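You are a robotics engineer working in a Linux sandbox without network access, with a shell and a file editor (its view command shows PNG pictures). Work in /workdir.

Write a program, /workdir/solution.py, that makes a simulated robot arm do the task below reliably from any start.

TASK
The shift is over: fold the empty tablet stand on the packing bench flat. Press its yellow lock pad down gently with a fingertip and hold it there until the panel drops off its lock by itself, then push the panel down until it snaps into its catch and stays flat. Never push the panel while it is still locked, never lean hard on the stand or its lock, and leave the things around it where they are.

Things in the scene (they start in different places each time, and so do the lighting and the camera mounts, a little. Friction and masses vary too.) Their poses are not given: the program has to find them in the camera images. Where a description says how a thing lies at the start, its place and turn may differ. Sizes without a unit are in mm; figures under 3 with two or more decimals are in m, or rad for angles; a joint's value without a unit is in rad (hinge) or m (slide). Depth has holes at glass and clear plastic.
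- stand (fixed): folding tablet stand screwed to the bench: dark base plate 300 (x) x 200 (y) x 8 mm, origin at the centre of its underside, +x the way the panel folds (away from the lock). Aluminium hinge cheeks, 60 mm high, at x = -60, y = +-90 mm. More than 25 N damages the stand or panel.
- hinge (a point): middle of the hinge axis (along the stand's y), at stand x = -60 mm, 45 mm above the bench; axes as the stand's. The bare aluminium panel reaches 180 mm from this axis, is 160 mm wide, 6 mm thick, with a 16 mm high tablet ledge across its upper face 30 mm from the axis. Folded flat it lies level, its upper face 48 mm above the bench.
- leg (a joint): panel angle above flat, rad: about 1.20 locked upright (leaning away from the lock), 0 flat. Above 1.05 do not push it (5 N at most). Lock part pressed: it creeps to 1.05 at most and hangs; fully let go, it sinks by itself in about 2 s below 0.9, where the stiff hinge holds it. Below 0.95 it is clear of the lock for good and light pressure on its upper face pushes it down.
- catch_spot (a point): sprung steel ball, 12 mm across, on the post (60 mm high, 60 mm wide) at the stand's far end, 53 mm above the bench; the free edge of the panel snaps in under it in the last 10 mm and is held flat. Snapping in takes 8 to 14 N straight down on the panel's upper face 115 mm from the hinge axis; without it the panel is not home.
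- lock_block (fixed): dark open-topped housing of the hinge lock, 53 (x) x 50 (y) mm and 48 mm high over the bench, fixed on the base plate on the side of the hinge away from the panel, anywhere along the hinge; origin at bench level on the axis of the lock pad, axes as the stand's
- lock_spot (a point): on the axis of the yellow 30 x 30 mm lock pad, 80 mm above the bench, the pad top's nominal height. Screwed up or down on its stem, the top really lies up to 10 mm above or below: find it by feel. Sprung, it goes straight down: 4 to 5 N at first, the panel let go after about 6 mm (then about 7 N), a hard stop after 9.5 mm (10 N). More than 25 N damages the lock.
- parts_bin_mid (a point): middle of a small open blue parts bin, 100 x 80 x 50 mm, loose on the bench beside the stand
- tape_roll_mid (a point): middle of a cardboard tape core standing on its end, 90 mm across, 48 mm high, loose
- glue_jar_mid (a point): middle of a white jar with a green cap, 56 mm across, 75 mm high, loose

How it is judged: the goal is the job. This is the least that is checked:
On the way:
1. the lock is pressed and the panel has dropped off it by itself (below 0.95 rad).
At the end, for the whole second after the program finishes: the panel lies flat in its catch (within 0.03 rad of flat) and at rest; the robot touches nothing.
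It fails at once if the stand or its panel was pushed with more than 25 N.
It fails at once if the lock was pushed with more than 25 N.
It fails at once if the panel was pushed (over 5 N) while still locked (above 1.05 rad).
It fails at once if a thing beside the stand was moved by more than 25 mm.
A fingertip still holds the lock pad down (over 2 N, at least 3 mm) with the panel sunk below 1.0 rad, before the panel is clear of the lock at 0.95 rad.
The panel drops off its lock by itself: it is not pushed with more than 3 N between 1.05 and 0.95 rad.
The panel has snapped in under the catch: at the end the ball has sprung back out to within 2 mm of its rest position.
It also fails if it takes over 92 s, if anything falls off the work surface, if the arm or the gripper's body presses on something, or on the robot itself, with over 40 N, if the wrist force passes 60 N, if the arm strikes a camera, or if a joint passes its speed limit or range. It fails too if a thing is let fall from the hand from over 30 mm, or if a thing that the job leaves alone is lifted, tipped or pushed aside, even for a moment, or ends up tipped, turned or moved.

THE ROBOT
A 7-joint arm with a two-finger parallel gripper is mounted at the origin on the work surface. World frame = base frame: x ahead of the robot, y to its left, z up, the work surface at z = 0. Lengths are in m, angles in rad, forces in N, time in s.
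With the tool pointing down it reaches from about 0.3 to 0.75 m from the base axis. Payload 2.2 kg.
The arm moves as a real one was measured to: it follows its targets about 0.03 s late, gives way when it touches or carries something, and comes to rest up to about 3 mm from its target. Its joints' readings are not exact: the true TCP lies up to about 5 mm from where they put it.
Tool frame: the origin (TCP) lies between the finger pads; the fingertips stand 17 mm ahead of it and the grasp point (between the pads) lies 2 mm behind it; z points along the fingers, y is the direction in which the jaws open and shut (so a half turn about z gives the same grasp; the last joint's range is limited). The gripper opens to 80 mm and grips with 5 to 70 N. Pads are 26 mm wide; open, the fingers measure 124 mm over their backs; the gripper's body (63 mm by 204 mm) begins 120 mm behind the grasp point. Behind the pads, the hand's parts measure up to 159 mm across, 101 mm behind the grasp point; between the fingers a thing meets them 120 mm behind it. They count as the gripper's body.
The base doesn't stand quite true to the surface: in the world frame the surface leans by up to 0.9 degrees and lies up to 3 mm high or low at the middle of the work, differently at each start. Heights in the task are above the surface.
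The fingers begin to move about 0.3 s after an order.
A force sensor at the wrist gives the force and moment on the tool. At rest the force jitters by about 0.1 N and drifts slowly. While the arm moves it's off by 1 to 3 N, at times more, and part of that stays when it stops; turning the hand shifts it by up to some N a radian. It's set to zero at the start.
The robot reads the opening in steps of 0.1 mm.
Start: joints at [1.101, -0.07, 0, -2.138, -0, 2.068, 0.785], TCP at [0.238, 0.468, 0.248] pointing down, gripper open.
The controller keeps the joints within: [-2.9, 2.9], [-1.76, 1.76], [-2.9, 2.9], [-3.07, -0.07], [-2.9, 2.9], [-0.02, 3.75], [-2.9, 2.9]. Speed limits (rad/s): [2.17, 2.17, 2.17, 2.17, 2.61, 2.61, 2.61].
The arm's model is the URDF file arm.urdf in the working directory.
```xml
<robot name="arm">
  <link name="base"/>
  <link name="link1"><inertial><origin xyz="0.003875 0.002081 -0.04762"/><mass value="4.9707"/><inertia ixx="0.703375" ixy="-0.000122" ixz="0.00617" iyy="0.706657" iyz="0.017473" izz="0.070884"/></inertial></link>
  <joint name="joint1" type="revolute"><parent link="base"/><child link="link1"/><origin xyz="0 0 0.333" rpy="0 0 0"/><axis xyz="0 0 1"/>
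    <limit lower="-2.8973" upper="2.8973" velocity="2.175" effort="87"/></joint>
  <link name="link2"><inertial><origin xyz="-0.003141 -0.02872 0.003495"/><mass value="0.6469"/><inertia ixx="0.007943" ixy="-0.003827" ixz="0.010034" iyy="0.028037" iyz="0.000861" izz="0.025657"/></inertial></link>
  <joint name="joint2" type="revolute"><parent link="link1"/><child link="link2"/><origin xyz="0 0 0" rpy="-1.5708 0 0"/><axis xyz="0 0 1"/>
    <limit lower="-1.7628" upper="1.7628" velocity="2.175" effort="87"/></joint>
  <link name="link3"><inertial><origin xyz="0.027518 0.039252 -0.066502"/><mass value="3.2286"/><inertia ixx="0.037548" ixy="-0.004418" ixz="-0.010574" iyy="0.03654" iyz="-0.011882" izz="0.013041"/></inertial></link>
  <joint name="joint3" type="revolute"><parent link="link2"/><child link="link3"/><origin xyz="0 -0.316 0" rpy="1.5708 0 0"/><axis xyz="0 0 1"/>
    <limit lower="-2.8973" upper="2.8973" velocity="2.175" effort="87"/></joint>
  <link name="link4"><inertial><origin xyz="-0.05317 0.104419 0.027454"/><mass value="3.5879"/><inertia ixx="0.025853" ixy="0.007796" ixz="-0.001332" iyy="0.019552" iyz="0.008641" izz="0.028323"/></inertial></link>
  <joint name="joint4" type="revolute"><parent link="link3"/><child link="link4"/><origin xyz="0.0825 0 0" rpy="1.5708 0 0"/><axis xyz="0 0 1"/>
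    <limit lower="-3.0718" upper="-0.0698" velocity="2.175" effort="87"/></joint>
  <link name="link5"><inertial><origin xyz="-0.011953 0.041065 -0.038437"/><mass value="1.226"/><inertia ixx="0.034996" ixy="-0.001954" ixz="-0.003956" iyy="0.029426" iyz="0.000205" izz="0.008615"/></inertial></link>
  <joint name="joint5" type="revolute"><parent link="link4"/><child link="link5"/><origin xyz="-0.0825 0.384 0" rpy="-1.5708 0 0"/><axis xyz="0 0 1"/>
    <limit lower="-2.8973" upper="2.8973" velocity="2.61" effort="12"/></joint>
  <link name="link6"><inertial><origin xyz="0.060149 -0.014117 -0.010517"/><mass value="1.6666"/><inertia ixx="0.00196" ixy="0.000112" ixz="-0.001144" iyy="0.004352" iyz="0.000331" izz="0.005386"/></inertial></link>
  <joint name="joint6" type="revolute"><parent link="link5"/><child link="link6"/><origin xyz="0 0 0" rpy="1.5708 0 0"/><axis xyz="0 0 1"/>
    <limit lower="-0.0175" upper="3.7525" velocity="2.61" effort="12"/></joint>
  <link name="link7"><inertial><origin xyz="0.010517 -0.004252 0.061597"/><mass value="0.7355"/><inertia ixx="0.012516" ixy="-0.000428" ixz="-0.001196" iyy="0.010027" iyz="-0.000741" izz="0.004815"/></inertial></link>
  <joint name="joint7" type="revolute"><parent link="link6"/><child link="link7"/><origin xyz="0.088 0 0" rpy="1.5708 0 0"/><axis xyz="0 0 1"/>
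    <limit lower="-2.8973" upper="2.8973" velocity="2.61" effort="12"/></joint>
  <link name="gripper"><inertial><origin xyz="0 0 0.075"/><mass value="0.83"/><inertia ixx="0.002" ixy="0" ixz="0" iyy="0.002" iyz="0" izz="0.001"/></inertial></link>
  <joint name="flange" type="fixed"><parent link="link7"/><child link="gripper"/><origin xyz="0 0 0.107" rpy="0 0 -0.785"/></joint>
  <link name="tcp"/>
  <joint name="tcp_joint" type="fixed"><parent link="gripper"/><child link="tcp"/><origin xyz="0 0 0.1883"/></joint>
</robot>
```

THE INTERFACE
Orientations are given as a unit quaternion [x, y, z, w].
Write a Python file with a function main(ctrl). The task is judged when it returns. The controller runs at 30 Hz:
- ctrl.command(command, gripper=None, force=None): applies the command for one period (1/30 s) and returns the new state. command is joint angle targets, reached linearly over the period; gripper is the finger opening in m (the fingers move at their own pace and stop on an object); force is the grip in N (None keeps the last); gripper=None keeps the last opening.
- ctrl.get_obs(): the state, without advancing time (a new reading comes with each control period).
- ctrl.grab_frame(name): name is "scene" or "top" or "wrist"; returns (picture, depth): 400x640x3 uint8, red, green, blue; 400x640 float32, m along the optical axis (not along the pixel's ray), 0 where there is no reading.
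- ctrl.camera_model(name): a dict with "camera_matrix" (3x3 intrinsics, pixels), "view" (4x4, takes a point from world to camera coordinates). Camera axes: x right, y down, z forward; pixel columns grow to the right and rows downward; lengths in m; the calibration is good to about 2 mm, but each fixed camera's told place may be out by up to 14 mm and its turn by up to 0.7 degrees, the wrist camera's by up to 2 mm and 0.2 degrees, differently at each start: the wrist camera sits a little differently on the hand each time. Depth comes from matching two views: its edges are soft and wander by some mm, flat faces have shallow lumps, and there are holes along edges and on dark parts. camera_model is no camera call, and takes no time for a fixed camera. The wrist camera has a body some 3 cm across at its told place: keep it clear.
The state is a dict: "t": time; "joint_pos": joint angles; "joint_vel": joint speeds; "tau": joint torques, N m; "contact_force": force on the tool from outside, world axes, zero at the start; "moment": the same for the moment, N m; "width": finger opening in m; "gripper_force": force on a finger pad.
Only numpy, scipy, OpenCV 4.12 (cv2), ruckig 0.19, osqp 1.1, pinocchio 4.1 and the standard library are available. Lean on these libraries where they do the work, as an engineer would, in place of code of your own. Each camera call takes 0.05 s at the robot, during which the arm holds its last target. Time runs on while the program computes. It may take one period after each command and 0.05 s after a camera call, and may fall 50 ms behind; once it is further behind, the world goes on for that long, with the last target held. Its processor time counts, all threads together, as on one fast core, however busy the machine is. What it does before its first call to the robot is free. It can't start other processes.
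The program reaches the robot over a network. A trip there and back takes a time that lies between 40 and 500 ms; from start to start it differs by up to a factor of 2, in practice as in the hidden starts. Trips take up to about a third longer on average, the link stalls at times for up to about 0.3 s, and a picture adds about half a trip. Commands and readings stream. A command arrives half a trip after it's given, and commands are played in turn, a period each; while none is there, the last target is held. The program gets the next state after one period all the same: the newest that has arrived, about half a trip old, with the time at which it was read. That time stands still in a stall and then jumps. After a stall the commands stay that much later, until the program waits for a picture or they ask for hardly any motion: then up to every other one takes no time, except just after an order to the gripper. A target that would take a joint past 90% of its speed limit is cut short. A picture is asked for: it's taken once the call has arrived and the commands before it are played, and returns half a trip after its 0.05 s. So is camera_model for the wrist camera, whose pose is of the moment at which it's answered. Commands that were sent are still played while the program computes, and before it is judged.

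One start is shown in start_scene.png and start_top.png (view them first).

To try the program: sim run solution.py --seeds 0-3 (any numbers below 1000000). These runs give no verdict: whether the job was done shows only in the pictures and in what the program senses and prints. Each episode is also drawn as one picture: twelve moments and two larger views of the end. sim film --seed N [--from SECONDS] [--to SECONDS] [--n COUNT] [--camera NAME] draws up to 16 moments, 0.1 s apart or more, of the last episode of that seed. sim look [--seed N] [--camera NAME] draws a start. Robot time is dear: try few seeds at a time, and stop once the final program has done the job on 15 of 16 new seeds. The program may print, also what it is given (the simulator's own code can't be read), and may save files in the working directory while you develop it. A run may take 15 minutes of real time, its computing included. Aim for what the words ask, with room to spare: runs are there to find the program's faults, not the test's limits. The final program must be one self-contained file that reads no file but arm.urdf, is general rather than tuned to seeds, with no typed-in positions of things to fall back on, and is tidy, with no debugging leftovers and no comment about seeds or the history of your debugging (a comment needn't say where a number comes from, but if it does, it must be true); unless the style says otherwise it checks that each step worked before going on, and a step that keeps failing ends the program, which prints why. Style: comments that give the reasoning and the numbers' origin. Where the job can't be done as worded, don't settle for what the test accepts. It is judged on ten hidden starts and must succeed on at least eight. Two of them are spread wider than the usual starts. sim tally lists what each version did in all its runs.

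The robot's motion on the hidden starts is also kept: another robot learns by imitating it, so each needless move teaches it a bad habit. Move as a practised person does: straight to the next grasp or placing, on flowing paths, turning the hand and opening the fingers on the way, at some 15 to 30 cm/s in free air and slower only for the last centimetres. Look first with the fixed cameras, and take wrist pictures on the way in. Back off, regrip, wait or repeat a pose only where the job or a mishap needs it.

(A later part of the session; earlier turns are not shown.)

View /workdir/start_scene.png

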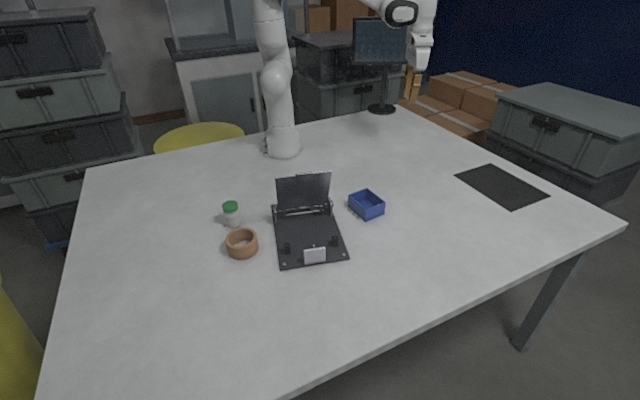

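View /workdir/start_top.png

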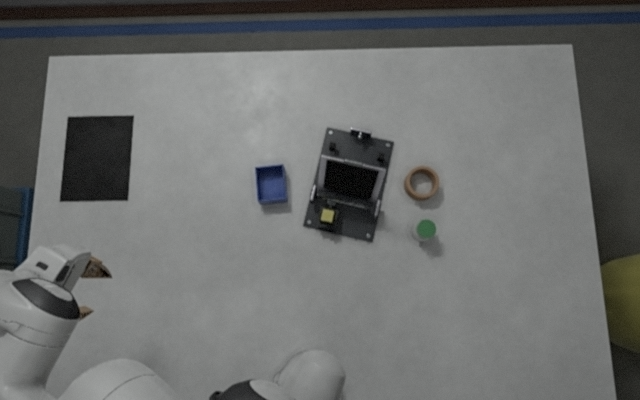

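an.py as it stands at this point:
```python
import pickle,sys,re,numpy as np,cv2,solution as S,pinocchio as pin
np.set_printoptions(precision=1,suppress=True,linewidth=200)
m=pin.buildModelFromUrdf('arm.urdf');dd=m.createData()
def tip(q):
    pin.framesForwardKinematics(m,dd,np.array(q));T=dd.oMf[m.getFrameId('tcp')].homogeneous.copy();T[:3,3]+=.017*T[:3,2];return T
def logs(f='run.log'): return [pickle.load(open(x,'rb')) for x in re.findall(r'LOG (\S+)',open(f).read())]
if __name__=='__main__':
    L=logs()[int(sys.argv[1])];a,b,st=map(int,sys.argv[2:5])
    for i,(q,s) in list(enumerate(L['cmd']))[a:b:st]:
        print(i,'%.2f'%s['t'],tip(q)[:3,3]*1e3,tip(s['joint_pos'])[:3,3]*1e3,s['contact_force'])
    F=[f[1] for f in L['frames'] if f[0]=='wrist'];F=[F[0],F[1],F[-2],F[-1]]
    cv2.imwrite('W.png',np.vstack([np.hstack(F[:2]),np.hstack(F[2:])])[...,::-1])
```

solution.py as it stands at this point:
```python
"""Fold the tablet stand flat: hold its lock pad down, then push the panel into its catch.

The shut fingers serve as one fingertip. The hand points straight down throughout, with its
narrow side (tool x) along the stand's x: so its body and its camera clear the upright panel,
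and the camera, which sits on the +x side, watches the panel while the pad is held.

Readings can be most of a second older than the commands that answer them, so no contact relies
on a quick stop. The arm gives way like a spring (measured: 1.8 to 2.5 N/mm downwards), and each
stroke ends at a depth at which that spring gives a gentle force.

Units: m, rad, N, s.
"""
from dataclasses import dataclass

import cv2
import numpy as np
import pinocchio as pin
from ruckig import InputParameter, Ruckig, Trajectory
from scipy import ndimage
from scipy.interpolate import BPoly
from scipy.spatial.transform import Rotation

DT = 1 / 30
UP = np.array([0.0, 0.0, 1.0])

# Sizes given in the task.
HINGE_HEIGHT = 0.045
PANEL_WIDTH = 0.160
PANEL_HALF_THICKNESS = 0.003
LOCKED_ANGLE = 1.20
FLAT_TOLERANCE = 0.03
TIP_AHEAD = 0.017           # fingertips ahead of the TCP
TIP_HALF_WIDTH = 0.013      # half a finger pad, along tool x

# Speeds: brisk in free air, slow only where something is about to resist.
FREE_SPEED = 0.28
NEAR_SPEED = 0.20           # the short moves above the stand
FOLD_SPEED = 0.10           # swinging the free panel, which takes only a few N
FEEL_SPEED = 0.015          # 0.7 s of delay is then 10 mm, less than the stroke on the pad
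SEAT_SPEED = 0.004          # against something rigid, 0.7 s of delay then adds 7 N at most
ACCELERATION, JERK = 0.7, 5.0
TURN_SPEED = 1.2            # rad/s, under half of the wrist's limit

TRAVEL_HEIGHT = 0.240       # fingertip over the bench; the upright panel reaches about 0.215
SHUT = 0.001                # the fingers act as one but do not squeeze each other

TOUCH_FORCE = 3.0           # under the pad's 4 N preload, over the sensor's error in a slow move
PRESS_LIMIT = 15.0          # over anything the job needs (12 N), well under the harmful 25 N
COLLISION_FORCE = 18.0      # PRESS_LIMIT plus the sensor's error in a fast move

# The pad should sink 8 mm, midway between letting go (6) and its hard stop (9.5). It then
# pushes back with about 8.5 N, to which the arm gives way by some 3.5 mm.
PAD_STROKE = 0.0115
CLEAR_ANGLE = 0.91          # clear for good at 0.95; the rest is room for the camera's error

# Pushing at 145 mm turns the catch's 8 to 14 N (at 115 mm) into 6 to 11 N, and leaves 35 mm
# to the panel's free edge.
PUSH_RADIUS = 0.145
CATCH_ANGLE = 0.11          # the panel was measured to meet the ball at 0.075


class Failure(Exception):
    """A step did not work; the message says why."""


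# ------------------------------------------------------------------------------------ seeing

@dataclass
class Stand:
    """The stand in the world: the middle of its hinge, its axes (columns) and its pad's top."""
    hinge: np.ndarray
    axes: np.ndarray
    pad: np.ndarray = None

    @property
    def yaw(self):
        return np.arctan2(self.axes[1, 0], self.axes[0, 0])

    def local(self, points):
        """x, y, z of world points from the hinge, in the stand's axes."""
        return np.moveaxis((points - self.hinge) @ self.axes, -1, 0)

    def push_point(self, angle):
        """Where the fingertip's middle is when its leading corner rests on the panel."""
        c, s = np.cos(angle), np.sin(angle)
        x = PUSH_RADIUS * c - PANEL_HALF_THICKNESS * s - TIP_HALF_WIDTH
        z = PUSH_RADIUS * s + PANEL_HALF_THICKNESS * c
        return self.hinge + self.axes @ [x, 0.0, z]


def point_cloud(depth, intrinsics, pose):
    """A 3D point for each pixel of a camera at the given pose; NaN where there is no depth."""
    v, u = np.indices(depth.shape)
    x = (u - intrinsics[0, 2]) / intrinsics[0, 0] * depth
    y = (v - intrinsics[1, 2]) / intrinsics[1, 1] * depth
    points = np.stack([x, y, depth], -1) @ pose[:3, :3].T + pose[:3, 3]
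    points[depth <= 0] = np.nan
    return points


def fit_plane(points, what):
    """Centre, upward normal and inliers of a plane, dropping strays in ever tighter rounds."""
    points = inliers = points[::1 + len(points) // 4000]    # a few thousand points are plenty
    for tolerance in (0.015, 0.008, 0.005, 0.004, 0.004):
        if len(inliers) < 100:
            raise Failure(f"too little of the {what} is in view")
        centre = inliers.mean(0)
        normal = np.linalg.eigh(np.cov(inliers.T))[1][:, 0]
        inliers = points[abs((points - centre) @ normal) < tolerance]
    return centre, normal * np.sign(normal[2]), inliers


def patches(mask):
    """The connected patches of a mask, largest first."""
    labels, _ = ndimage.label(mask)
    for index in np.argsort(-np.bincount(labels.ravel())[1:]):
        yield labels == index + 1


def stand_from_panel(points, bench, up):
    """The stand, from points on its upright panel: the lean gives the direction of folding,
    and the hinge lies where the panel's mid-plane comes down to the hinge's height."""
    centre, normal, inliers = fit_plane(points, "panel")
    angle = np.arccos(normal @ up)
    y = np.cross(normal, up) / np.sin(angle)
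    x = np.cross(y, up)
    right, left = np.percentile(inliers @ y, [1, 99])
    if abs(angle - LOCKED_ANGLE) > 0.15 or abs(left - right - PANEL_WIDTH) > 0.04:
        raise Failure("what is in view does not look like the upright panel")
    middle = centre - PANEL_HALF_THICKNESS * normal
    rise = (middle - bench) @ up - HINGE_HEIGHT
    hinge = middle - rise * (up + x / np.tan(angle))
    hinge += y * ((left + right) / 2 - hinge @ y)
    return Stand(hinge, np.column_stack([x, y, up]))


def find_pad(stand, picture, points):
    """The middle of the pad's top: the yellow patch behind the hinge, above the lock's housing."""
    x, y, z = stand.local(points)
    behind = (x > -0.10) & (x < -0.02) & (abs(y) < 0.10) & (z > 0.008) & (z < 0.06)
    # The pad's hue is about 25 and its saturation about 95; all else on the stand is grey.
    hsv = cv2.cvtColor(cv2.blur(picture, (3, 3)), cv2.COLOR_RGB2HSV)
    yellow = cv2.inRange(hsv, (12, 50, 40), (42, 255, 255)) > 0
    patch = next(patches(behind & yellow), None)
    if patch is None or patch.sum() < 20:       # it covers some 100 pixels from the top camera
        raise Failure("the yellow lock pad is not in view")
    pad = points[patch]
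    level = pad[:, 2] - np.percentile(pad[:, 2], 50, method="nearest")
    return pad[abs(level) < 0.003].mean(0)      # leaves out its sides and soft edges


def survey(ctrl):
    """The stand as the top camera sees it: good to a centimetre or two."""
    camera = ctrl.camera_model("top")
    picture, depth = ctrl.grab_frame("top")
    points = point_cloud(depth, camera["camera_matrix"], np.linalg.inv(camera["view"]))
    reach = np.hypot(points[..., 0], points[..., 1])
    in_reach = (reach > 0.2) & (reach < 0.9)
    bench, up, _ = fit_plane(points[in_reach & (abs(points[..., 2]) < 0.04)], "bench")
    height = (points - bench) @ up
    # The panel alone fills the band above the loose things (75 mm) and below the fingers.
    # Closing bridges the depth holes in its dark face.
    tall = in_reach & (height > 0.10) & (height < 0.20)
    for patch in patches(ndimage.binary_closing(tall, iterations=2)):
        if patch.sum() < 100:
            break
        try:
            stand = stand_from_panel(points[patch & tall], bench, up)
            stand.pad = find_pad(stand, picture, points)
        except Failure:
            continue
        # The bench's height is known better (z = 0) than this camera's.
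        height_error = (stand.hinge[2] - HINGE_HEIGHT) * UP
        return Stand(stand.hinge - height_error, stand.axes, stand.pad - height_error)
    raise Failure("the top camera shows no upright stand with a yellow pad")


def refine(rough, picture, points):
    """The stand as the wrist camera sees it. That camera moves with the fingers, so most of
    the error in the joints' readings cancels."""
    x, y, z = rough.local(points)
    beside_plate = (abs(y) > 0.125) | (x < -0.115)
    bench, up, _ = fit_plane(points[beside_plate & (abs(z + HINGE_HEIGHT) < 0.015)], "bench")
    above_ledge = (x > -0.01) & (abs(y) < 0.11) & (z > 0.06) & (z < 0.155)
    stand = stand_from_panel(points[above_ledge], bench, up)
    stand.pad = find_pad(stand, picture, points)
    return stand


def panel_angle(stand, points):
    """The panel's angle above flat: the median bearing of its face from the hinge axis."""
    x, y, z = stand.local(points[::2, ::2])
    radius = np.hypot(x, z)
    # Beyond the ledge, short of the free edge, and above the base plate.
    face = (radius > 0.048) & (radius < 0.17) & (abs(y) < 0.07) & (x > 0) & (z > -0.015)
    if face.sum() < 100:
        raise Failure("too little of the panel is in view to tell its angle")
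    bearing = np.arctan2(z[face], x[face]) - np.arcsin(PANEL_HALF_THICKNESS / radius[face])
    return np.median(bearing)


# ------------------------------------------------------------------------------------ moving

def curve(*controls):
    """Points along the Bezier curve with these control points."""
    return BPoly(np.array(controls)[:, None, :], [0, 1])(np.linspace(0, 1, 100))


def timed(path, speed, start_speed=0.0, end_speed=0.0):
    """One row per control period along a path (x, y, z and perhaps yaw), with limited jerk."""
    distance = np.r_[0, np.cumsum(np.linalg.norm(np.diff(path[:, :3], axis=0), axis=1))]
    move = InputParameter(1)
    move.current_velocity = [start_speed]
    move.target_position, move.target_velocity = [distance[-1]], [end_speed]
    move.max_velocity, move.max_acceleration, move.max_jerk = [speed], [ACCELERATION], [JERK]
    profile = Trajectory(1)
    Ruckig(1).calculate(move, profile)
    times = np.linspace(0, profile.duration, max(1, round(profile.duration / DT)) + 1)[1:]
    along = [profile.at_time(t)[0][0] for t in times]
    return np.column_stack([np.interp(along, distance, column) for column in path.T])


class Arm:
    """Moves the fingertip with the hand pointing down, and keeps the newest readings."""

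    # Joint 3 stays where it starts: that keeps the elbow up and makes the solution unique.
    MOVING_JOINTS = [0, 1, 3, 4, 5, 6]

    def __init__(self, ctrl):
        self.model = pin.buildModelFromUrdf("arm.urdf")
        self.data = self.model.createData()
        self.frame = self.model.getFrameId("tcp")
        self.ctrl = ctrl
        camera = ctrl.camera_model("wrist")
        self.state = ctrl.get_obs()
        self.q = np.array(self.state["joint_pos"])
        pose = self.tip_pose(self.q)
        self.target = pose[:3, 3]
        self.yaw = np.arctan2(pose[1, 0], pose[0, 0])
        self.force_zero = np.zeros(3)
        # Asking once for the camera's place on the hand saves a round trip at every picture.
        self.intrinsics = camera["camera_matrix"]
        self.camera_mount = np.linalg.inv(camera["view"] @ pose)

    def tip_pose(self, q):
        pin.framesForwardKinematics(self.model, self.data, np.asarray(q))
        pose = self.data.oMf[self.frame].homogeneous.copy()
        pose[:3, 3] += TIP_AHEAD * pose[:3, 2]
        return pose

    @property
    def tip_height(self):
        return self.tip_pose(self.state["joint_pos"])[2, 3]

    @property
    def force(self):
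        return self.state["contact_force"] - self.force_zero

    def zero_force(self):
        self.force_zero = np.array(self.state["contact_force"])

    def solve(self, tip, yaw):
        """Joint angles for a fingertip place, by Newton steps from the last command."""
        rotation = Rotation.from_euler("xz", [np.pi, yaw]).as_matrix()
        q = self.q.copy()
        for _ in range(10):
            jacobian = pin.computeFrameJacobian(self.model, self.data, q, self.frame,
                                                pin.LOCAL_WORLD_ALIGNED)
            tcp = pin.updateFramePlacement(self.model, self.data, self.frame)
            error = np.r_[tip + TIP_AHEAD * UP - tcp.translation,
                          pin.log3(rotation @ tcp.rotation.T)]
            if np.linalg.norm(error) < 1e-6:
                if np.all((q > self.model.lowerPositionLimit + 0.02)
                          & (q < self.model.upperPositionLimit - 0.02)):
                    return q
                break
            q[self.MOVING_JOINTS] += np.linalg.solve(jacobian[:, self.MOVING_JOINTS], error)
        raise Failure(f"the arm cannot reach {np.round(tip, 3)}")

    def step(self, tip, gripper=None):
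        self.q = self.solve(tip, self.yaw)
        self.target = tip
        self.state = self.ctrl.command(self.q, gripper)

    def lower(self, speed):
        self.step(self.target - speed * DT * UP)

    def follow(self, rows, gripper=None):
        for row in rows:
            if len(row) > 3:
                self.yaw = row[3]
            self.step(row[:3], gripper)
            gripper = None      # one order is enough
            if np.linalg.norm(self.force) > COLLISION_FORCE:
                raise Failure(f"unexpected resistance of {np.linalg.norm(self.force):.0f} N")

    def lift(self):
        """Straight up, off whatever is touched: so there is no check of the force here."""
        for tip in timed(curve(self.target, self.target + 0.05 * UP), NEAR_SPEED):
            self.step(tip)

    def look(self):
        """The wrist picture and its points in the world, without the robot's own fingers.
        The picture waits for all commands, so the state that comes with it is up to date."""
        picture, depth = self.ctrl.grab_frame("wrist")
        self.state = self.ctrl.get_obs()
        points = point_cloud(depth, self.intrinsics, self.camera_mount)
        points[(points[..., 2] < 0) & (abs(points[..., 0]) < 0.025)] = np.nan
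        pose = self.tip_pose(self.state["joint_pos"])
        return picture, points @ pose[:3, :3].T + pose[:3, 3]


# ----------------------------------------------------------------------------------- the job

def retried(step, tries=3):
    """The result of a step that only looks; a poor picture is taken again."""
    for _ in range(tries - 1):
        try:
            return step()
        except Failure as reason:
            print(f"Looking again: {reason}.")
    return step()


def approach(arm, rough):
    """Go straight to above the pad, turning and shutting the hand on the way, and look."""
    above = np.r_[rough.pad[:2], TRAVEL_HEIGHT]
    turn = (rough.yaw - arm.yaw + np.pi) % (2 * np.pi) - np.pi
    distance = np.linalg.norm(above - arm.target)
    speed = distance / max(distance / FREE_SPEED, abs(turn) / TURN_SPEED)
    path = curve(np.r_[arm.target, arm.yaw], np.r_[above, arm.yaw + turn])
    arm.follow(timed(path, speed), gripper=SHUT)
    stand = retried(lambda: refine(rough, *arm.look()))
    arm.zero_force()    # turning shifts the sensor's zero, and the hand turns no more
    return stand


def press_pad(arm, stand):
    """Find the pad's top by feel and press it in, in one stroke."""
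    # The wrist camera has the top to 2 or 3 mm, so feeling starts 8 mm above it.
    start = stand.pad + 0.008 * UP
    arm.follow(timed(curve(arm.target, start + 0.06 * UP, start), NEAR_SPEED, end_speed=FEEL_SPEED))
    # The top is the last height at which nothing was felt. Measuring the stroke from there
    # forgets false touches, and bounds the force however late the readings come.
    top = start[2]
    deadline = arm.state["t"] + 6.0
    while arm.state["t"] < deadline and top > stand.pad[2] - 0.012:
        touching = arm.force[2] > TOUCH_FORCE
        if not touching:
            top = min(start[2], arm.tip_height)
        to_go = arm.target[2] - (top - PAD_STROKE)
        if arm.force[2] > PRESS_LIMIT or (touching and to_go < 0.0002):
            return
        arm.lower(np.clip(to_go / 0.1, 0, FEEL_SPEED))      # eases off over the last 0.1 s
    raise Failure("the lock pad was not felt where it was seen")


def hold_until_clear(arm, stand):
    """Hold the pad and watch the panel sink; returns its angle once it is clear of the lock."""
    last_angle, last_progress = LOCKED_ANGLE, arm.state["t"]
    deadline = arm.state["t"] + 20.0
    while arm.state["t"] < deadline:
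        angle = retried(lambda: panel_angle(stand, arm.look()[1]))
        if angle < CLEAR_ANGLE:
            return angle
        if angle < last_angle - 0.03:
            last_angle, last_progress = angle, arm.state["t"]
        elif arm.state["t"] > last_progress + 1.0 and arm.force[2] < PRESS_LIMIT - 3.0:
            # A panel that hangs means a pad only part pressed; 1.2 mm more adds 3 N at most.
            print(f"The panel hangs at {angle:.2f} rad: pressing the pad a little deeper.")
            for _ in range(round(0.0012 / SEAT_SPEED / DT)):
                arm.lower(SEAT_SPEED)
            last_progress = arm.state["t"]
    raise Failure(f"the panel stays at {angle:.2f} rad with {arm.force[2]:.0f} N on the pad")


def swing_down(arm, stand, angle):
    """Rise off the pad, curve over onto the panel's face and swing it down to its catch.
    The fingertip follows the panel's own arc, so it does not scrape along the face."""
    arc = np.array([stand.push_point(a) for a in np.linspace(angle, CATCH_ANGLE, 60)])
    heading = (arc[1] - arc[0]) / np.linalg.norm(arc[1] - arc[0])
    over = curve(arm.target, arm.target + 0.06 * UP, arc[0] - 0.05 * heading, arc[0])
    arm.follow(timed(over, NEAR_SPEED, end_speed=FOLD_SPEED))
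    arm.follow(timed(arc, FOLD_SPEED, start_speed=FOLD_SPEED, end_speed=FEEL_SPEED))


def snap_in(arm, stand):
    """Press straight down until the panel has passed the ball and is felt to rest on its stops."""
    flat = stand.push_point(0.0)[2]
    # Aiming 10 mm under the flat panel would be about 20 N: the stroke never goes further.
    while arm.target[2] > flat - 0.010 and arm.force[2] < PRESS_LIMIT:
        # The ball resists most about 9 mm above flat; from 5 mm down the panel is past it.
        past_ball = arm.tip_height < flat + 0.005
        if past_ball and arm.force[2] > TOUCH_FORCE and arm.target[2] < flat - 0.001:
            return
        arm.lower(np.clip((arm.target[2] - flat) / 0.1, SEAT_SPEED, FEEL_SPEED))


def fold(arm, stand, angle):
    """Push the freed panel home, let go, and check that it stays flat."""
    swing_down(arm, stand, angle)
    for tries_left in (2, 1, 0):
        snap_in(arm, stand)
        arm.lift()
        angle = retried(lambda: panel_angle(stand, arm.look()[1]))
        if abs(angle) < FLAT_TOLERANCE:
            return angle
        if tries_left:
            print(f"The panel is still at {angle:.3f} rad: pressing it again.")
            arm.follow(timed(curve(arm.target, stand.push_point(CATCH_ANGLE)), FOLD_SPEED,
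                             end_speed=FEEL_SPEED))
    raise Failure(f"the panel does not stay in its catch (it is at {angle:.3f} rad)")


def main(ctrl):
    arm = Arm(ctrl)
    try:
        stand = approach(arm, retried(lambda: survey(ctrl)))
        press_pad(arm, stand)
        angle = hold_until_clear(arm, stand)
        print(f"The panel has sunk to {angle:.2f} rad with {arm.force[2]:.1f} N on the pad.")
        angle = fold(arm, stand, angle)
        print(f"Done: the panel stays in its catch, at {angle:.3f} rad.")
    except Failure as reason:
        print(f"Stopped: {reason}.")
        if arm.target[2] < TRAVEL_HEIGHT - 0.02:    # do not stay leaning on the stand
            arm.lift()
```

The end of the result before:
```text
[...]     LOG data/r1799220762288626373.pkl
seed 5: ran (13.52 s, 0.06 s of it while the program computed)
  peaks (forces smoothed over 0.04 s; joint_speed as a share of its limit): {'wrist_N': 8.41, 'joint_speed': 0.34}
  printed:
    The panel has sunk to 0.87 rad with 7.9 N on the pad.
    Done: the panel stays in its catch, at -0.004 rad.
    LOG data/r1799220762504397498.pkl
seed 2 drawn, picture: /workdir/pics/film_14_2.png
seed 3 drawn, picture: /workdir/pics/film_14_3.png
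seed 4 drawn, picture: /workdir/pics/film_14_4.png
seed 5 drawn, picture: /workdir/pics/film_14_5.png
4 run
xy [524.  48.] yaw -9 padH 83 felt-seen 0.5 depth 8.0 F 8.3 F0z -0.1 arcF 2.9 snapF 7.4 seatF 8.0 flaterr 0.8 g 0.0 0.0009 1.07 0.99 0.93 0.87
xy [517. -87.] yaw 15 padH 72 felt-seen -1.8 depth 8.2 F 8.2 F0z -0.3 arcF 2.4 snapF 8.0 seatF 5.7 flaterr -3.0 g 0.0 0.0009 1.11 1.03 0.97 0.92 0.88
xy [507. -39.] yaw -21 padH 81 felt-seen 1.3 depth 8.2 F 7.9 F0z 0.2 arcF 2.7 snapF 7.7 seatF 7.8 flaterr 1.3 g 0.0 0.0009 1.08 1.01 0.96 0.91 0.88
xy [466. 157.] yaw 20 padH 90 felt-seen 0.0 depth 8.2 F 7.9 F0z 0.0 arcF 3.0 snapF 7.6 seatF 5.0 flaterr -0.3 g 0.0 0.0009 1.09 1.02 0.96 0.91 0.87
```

```bash
cd /workdir; python an.py 1 60 1000 4; sim film --seed 5 --from 3 --to 13.5 --n 16
```

View /workdir/pics/film_14_3.png

```text
60 2.61 [414.5   8.6 237.9] [385.9  77.3 236.3] [ 0.1 -0.7 -1.1]
64 2.74 [427.9 -26.1 238.4] [399.3  42.8 236.7] [ 0.9 -0.2  0.1]
68 2.88 [441.3 -60.7 239. ] [412.9   8.1 236.9] [ 0.4 -1.6 -1. ]
72 3.01 [453.2 -91.4 239.5] [426.  -26.5 237.6] [-0.3 -1.  -0.3]
76 3.14 [ 460.8 -111.2  239.8] [439.4 -61.1 238.1] [-0.4 -0.6 -0.1]
80 3.27 [ 464.1 -119.6  240. ] [451.8 -93.2 238.2] [ 0.9 -1.4 -0.7]
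84 3.82 [ 464.4 -120.4  240. ] [ 464.6 -120.5  238.8] [ 0.2 -1.  -0.4]
88 3.95 [ 464.4 -119.8  236.2] [ 464.6 -120.5  238.8] [ 0.1 -1.  -0.5]
92 4.08 [ 464.7 -117.8  221.1] [ 464.6 -120.5  238.8] [ 0.  -0.9 -0.4]
96 4.22 [ 465.1 -114.7  196.3] [ 463.5 -120.2  237.1] [ 0.9 -1.2  1. ]
100 4.35 [ 465.4 -111.8  169.9] [ 462.8 -118.6  222.8] [ 0.2 -2.   0.8]
104 4.48 [ 465.7 -109.4  143.3] [ 463.2 -115.   194.7] [ 0.3 -0.5 -0.1]
108 4.62 [ 466.  -107.6  116.8] [ 464.  -112.3  169.2] [ 0.4 -0.9 -0.4]
112 4.75 [ 466.1 -106.8   94.3] [ 463.7 -109.9  144. ] [ 0.5 -1.  -0.1]
116 4.88 [ 466.1 -106.6   83.2] [ 464.  -107.9  116.5] [ 0.3 -0.1 -0.7]
120 5.02 [ 466.1 -106.6   80.4] [ 464.4 -107.2   92.4] [ 0.9 -1.  -1.8]
124 5.15 [ 466.1 -106.6   78.4] [ 465.2 -107.3   80.4] [ 0.4 -1.2 -1.6]
128 5.28 [ 466.1 -106.6   76.4] [ 465.6 -107.4   79.7] [ 0.4 -0.9 -0.8]
132 5.42 [ 466.1 -106.6   74.4] [ 465.2 -107.3   79. ] [ 0.3 -1.  -0.1]
136 5.55 [ 466.1 -106.6   72.4] [ 465.1 -107.3   76.6] [ 0.7 -1.2 -0.6]
140 5.68 [ 466.1 -106.6   70.4] [ 465.3 -107.3   74.4] [ 0.3 -1.1 -0.2]
144 5.82 [ 466.1 -106.6   68.4] [ 465.2 -107.3   72.7] [ 0.7 -1.2 -0.1]
148 5.95 [ 466.1 -106.6   66.4] [ 465.4 -107.3   70.8] [-0.7 -0.9  3.7]
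152 6.08 [ 466.1 -106.6   64.4] [ 465.3 -107.3   70.6] [-0.9 -0.8  4.2]
156 6.22 [ 466.1 -106.6   62.4] [ 465.4 -107.3   69. ] [-1.5 -0.9  5.4]
160 6.35 [ 466.1 -106.6   60.5] [ 465.5 -107.3   66.7] [-1.1 -0.3  5.2]
164 6.48 [ 466.1 -106.6   59.8] [ 465.5 -107.4   65.3] [-1.3 -0.6  6.6]
168 8.61 [ 466.1 -106.6   61.7] [ 465.6 -107.4   62.9] [-1.8 -0.7  7.7]
172 8.74 [ 467.5 -106.1   73.6] [ 465.6 -107.4   63. ] [-1.8 -0.6  7.8]
176 8.88 [ 474.7 -103.8   95.4] [ 465.8 -107.4   63.3] [-2.7 -0.6  6.9]
180 9.01 [487.9 -99.6 117.9] [ 466.9 -107.4   70.7] [ 0.3 -1.6 -1.9]
184 9.14 [504.9 -94.3 137.5] [ 474.7 -105.6   91.9] [ 0.4 -1.7 -1.3]
188 9.28 [524.7 -88.1 154. ] [ 487.7 -100.5  118.8] [-0.5 -1.5  0.4]
192 9.41 [547.2 -81.1 165.9] [503.6 -94.8 137.9] [-0.6 -1.4  0.1]
196 9.54 [570.9 -74.1 169.7] [523.2 -88.8 153.9] [ 0.3 -1.6  0.4]
200 9.68 [586.4 -69.6 164.7] [545.6 -81.6 166.3] [-0.3 -1.8  0.7]
204 9.81 [596.5 -66.9 156.5] [569.5 -74.2 170.7] [ 0.9 -0.7  0.9]
208 9.94 [605.7 -64.3 147.4] [586.5 -69.2 163.6] [ 1.3 -1.1  0.2]
212 10.07 [614.1 -62.  137.4] [594.6 -67.7 155.1] [ 0.5 -0.8 -0.6]
216 10.21 [621.6 -60.  126.6] [603.5 -64.9 147.4] [ 0.2 -1.1  0.1]
220 10.34 [628.2 -58.1 115.2] [612.2 -62.2 136.6] [-0.4 -1.4  0.6]
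224 10.47 [633.6 -56.6 103.2] [619.5 -60.4 126.5] [-0.4 -1.2  0.7]
228 10.61 [638.  -55.3  90.8] [626.1 -58.6 115.5] [-0.2 -1.8  1.1]
232 10.74 [641.3 -54.4  78.2] [631.9 -57.1 103.5] [ 0.2 -0.8  1.1]
236 10.88 [642.7 -53.9  70.5] [636.5 -55.9  91.3] [ 0.2 -1.3  1.7]
240 11.01 [642.9 -53.9  68.3] [640.  -55.   78.7] [ 1.  -1.2  1.6]
244 11.14 [642.9 -53.9  66.3] [642.  -54.6  69. ] [ 0.7 -1.3 -0.1]
248 11.28 [642.9 -53.9  64.3] [642.4 -54.5  67.7] [ 0.3 -1.2  0.2]
252 11.41 [642.9 -53.9  62.3] [642.2 -54.5  67.2] [ 0.5 -1.   0.8]
256 11.54 [642.9 -53.9  60.3] [642.5 -54.5  65.1] [ 0.4 -1.   1.1]
260 11.68 [642.9 -53.9  58.3] [642.7 -54.5  62.9] [ 0.6 -1.2  0.9]
264 11.81 [642.9 -53.9  56.3] [643.  -54.4  61.8] [-0.4 -1.   3.5]
268 11.94 [642.9 -53.9  54.3] [642.9 -54.5  61.4] [-0.4 -0.7  5.9]
272 12.07 [642.9 -53.9  53.6] [642.9 -54.5  60.8] [-0.6 -1.1  7.3]
276 12.21 [642.9 -53.9  53. ] [643.1 -54.4  58.6] [-0.2 -0.8  6.4]
280 12.34 [642.9 -53.9  52.5] [643.4 -54.4  55.3] [ 1.1 -1.1  2.1]
284 12.47 [642.9 -53.9  52. ] [642.2 -54.3  52.5] [-0.1 -1.3 -0.9]
288 12.61 [642.9 -53.9  51.4] [642.2 -54.3  52.1] [ 0.5 -0.9 -0.6]
292 12.74 [642.9 -53.9  50.9] [642.2 -54.3  52. ] [ 0.3 -1.  -0.5]
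296 12.88 [642.9 -53.9  50.4] [642.1 -54.2  51.5] [ 0.2 -0.9 -0.4]
300 13.01 [642.9 -53.9  49.8] [642.2 -54.3  51. ] [ 0.1 -1.   0.3]
304 13.14 [642.9 -53.9  49.3] [642.2 -54.3  50.9] [ 0.  -0.9  0.5]
308 13.28 [642.9 -53.9  48.8] [642.2 -54.2  50.8] [-0.3 -1.2  1.5]
312 13.41 [642.9 -53.9  48.2] [642.2 -54.2  50.7] [-0.3 -1.1  2.3]
316 13.54 [642.9 -53.9  47.9] [642.2 -54.3  50.6] [-0.6 -0.9  3. ]
320 13.68 [642.9 -53.9  51.6] [642.2 -54.2  50.5] [-0.7 -0.9  3.9]
324 13.81 [642.9 -53.9  65.8] [642.2 -54.2  50.5] [-1.  -1.   4.6]
328 13.94 [642.9 -53.9  84.3] [642.5 -54.3  51.1] [-0.6 -0.8 -0.1]
332 14.07 [642.9 -53.9  95.9] [644.2 -54.4  60.2] [-0.8 -0.8 -1.7]
336 14.21 [642.9 -53.9  97.8] [644.  -54.5  84.1] [-0.1 -1.3  0.6]
picture: /workdir/pics/part_0_5.png
```

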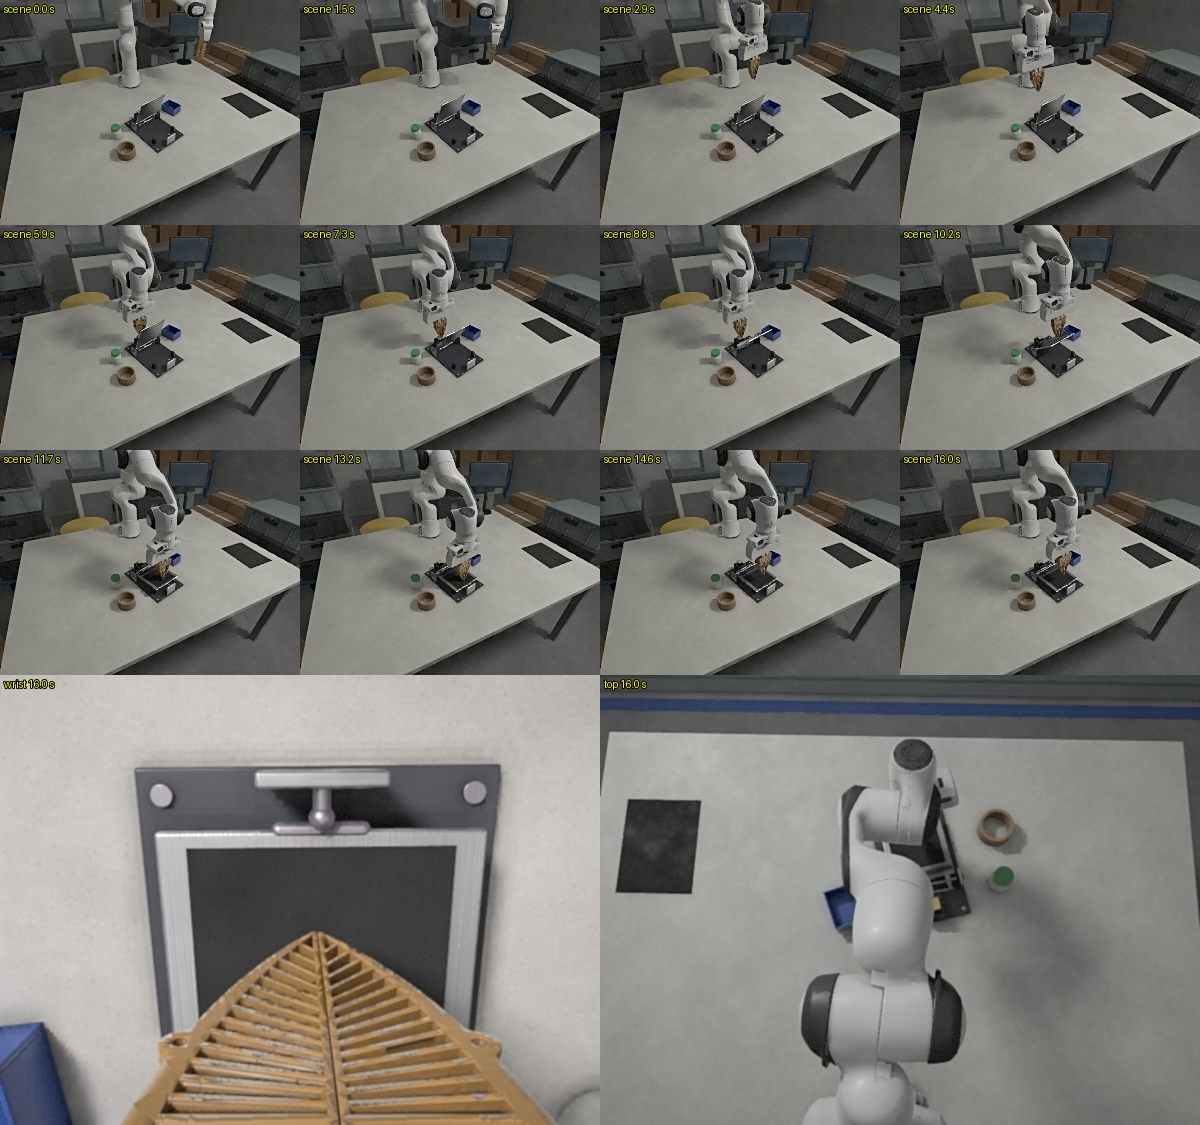

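```bash
cd /workdir; python - <<'E'
s=open('solution.py').read()
s=s.replace("if abs(angle) < FLAT_TOLERANCE:","if angle < FLAT_TOLERANCE:").replace("job needs (12 N)","job needs (11 N)")
open('solution.py','w').write(s)
# fault injection: too shallow a press, and a first snap that stops short
t=s.replace("PAD_STROKE = 0.0115","PAD_STROKE = 0.006").replace("        snap_in(arm, stand)\n","        if tries_left<2: snap_in(arm, stand)\n")
open('fault.py','w').write(t+open('wrap.txt').read())
E
cat > sweep.py <<'E'
import numpy as np,solution as S,itertools
from scipy.spatial.transform import Rotation as R
lim=np.array([2.17]*4+[2.61]*3)
class C:
    def __init__(s): s.q=[np.array([1.101,-.07,0,-2.138,0,2.068,.785])]
    def get_obs(s): return dict(joint_pos=s.q[-1],contact_force=np.zeros(3),t=len(s.q)/30)
    def camera_model(s,n): return dict(camera_matrix=np.eye(3),view=np.eye(4))
    def command(s,q,g=None): s.q.append(q); return s.get_obs()
S.Arm.look=lambda s:(0,0);S.refine=lambda r,a,b:r
for r,b in itertools.product((.36,.5,.62,.66),(-45,0,45)):
  out=[]
  for dy in (-70,0,70):
    c=C();a=S.Arm(c);A=R.from_euler('z',b+dy,degrees=True).as_matrix();h=np.array([r*np.cos(np.radians(b)),r*np.sin(np.radians(b)),.045])
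    st=S.Stand(h,A,h+A@[-.053,.03,.035])
    try:
        S.approach(a,st);a.follow(S.timed(S.curve(a.target,st.pad),.2));S.swing_down(a,st,.9);S.snap_in(a,st);a.lift()
        out.append('%.2f'%(abs(np.diff(c.q,axis=0))*30/lim).max())
    except S.Failure as e: out.append(str(e))
  print(r,b,out)
E
python sweep.py; sim run fault.py --seeds 6 | tee run.log
```

```text
0.36 -45 ['0.44', '0.54', '0.62']
0.36 0 ['0.33', '0.40', '0.43']
0.36 45 ['0.43', '0.42', '0.56']
0.5 -45 ['0.39', '0.43', '0.48']
0.5 0 ['0.28', '0.33', '0.32']
0.5 45 ['0.40', '0.33', '0.67']
0.62 -45 ['0.39', '0.44', '0.42']
0.62 0 ['0.29', '0.44', '0.28']
0.62 45 ['0.40', '0.44', '0.65']
0.66 -45 ['0.44', '0.52', '0.41']
0.66 0 ['0.35', '0.52', '0.28']
0.66 45 ['0.41', '0.52', '0.60']
seed 6: ran (19.49 s)
  peaks (forces smoothed over 0.04 s; joint_speed as a share of its limit): {'wrist_N': 7.56, 'joint_speed': 0.33}
  printed:
    The panel hangs at 1.17 rad: pressing the pad a little deeper.
    The panel has sunk to 0.91 rad with 6.7 N on the pad.
    The panel is still at 0.112 rad: pressing it again.
    Done: the panel stays in its catch, at 0.003 rad.
    LOG data/r1799220819467877431.pkl
seed 6 drawn, picture: /workdir/pics/film_15_6.png
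1 run
```

```bash
cd /workdir; sim run solution.py --seeds 100-107 | tee f1.log
```

```text
seed 100: ran (14.02 s)
  peaks (forces smoothed over 0.04 s; joint_speed as a share of its limit): {'wrist_N': 8.55, 'joint_speed': 0.32}
  printed:
    The panel has sunk to 0.88 rad with 8.1 N on the pad.
    Done: the panel stays in its catch, at 0.006 rad.
seed 101: ran (14.42 s)
  peaks (forces smoothed over 0.04 s; joint_speed as a share of its limit): {'wrist_N': 8.39, 'joint_speed': 0.34}
  printed:
    The panel has sunk to 0.91 rad with 7.9 N on the pad.
    Done: the panel stays in its catch, at 0.002 rad.
seed 102: ran (13.37 s)
  peaks (forces smoothed over 0.04 s; joint_speed as a share of its limit): {'wrist_N': 8.35, 'joint_speed': 0.31}
  printed:
    The panel has sunk to 0.91 rad with 8.0 N on the pad.
    Done: the panel stays in its catch, at 0.006 rad.
seed 103: ran (14.17 s, 0.05 s of it while the program computed)
  peaks (forces smoothed over 0.04 s; joint_speed as a share of its limit): {'wrist_N': 8.27, 'joint_speed': 0.35}
  printed:
    The panel has sunk to 0.90 rad with 8.1 N on the pad.
    Done: the panel stays in its catch, at 0.002 rad.
seed 104: ran (13.82 s)
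  peaks (forces smoothed over 0.04 s; joint_speed as a share of its limit): {'wrist_N': 8.29, 'joint_speed': 0.31}
  printed:
    The panel has sunk to 0.89 rad with 8.2 N on the pad.
    Done: the panel stays in its catch, at 0.004 rad.
seed 105: ran (14.0 s)
  peaks (forces smoothed over 0.04 s; joint_speed as a share of its limit): {'wrist_N': 8.48, 'joint_speed': 0.33}
  printed:
    The panel has sunk to 0.88 rad with 8.5 N on the pad.
    Done: the panel stays in its catch, at -0.001 rad.
seed 106: ran (16.57 s)
  peaks (forces smoothed over 0.04 s; joint_speed as a share of its limit): {'wrist_N': 8.23, 'joint_speed': 0.38}
  printed:
    The panel has sunk to 0.88 rad with 8.2 N on the pad.
    Done: the panel stays in its catch, at -0.008 rad.
seed 107: ran (14.7 s)
  peaks (forces smoothed over 0.04 s; joint_speed as a share of its limit): {'wrist_N': 8.38, 'joint_speed': 0.34}
  printed:
    The panel has sunk to 0.85 rad with 7.9 N on the pad.
    Done: the panel stays in its catch, at -0.006 rad.
seed 100 drawn, picture: /workdir/pics/film_23_100.png
seed 101 drawn, picture: /workdir/pics/film_23_101.png
seed 102 drawn, picture: /workdir/pics/film_23_102.png
seed 103 drawn, picture: /workdir/pics/film_23_103.png
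seed 104 drawn, picture: /workdir/pics/film_23_104.png
seed 105 drawn, picture: /workdir/pics/film_23_105.png
seed 106 drawn, picture: /workdir/pics/film_23_106.png
seed 107 drawn, picture: /workdir/pics/film_23_107.png
8 run
```

```bash
cd /workdir; sim run solution.py --seeds 108-115 | tee f2.log | grep -v drawn; python - <<'E'
import re,cv2,numpy as np
fs=re.findall(r'picture: (\S+)',open('f1.log').read()+open('f2.log').read())
I=[cv2.imread(f) for f in fs]
g=lambda A:np.vstack([np.hstack(A[i:i+4]) for i in range(0,16,4)])
cv2.imwrite('E1.png',g([i[720:960,110:530] for i in I]))
cv2.imwrite('E2.png',g([cv2.resize(np.hstack([i[50:200,70:240],i[500:650,970:1140]]),None,fx=1.4,fy=1.4) for i in I]))
E
sim tally
```

View /workdir/E1.png

View /workdir/E2.png

```text
seed 108: ran (13.55 s)
  peaks (forces smoothed over 0.04 s; joint_speed as a share of its limit): {'wrist_N': 8.3, 'joint_speed': 0.33}
  printed:
    The panel has sunk to 0.86 rad with 7.9 N on the pad.
    Done: the panel stays in its catch, at 0.005 rad.
seed 109: ran (13.68 s)
  peaks (forces smoothed over 0.04 s; joint_speed as a share of its limit): {'wrist_N': 8.42, 'joint_speed': 0.32}
  printed:
    The panel has sunk to 0.88 rad with 7.8 N on the pad.
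    Done: the panel stays in its catch, at -0.003 rad.
seed 110: ran (14.47 s)
  peaks (forces smoothed over 0.04 s; joint_speed as a share of its limit): {'wrist_N': 8.22, 'joint_speed': 0.32}
  printed:
    The panel has sunk to 0.88 rad with 7.9 N on the pad.
    Done: the panel stays in its catch, at 0.003 rad.
seed 111: ran (15.4 s)
  peaks (forces smoothed over 0.04 s; joint_speed as a share of its limit): {'wrist_N': 8.47, 'joint_speed': 0.38}
  printed:
    The panel has sunk to 0.87 rad with 8.2 N on the pad.
    Done: the panel stays in its catch, at -0.007 rad.
seed 112: ran (13.54 s)
  peaks (forces smoothed over 0.04 s; joint_speed as a share of its limit): {'wrist_N': 8.22, 'joint_speed': 0.3}
  printed:
    The panel has sunk to 0.88 rad with 8.0 N on the pad.
    Done: the panel stays in its catch, at 0.009 rad.
seed 113: ran (15.34 s)
  peaks (forces smoothed over 0.04 s; joint_speed as a share of its limit): {'wrist_N': 8.47, 'joint_speed': 0.34}
  printed:
    The panel has sunk to 0.90 rad with 8.3 N on the pad.
    Done: the panel stays in its catch, at -0.005 rad.
seed 114: ran (14.07 s)
  peaks (forces smoothed over 0.04 s; joint_speed as a share of its limit): {'wrist_N': 8.51, 'joint_speed': 0.35}
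  printed:
    The panel has sunk to 0.89 rad with 8.2 N on the pad.
    Done: the panel stays in its catch, at -0.003 rad.
seed 115: ran (14.77 s)
  peaks (forces smoothed over 0.04 s; joint_speed as a share of its limit): {'wrist_N': 8.23, 'joint_speed': 0.32}
  printed:
    The panel has sunk to 0.90 rad with 8.2 N on the pad.
    Done: the panel stays in its catch, at -0.012 rad.
8 run
version 1, grab.py: 8 runs, on seeds 0-7; peak wrist force 0 N, highest fall 0 mm, largest shift of a thing to be left alone 0 mm
version 2, dev.py: 2 runs, on seeds 0-1; peak wrist force 19 N, highest fall 0 mm, largest shift of a thing to be left alone 0 mm
version 3, dev.py: 4 runs, on seeds 2-5; peak wrist force 8 N, highest fall 0 mm, largest shift of a thing to be left alone 0 mm
version 4, fault.py: 1 runs, on seeds 6; peak wrist force 8 N, highest fall 0 mm, largest shift of a thing to be left alone 0 mm
version 5, solution.py as it stands: 16 runs, on seeds 100-115; peak wrist force 9 N, highest fall 0 mm, largest shift of a thing to be left alone 0 mm
```

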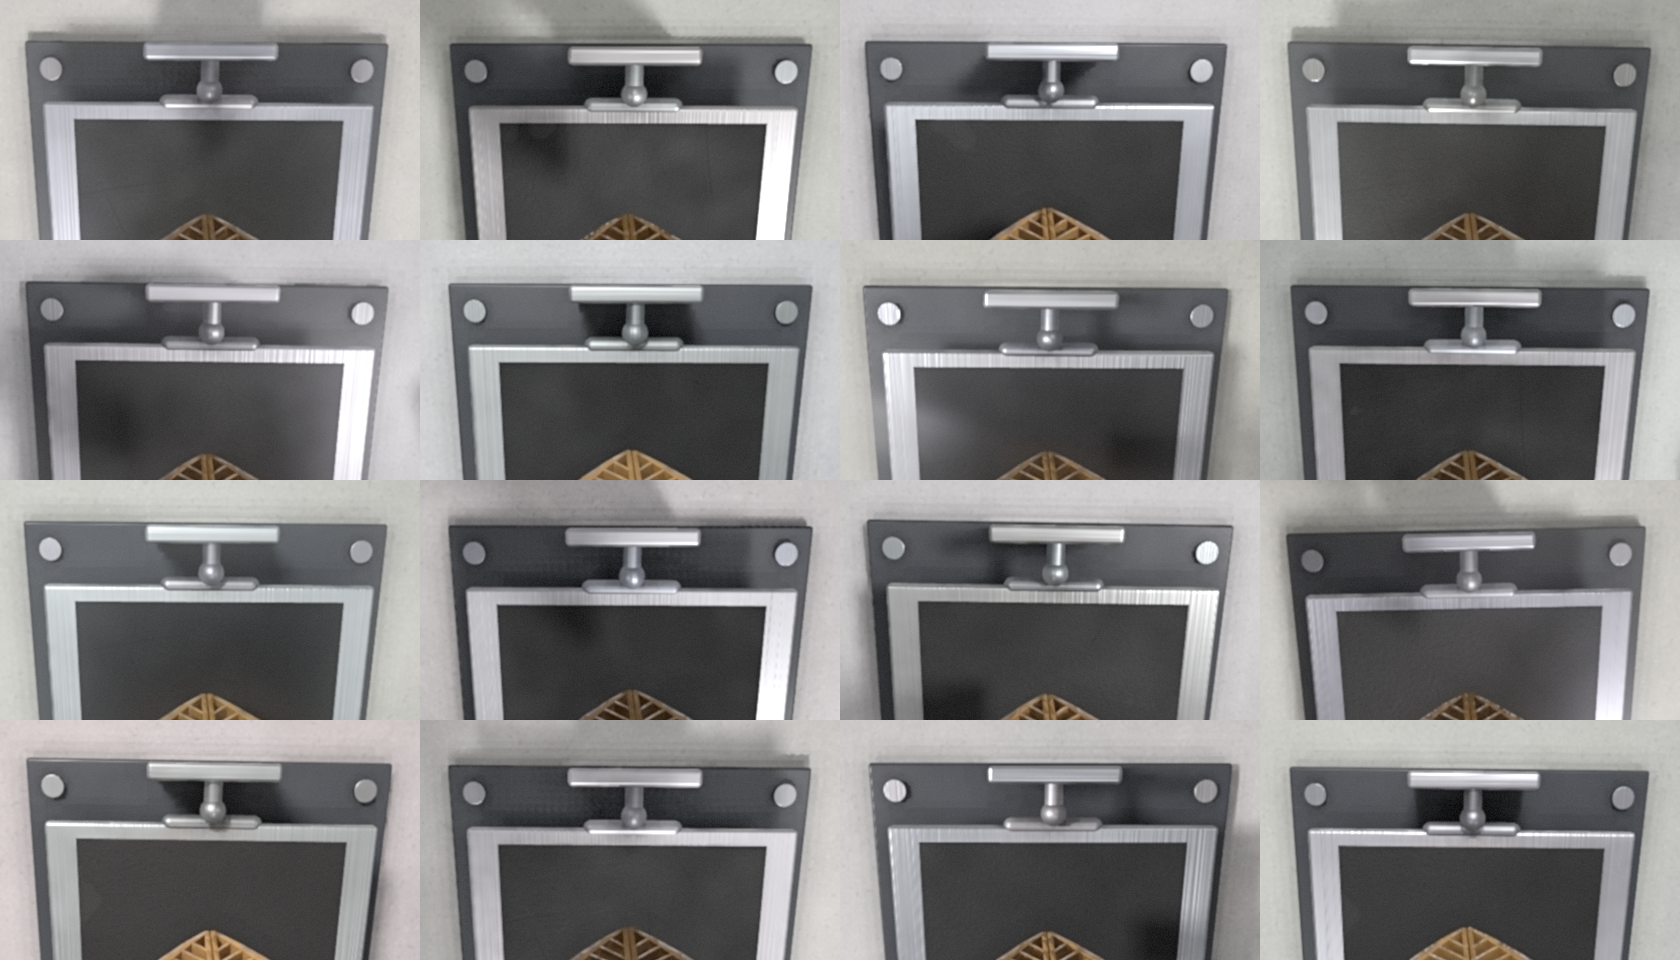

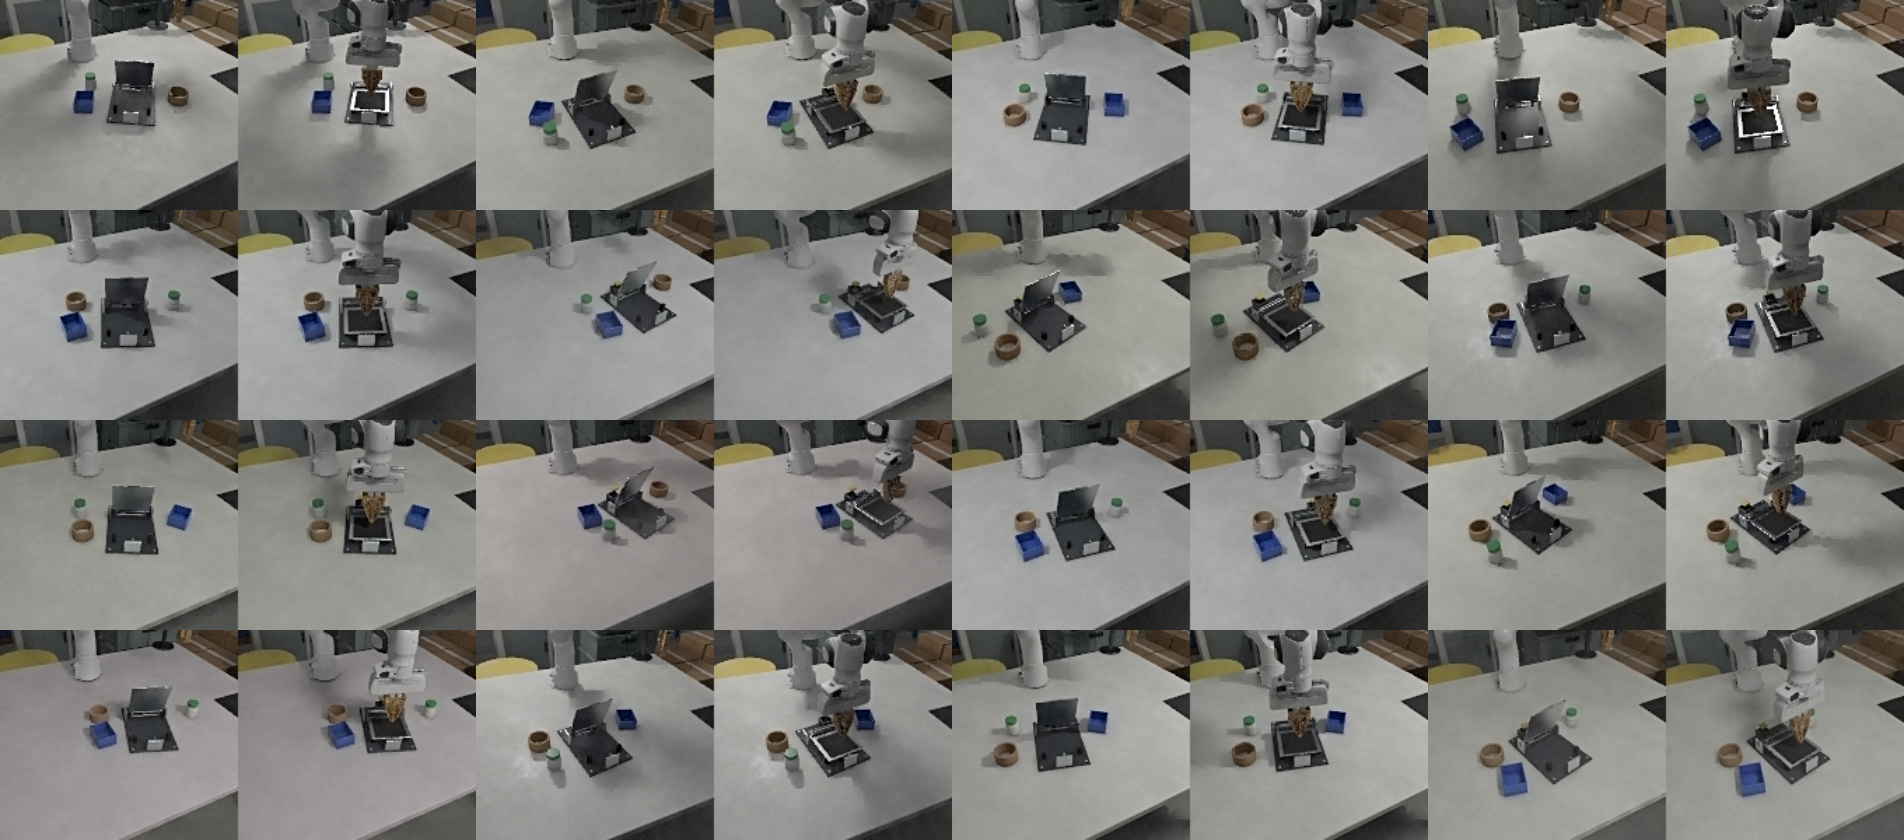

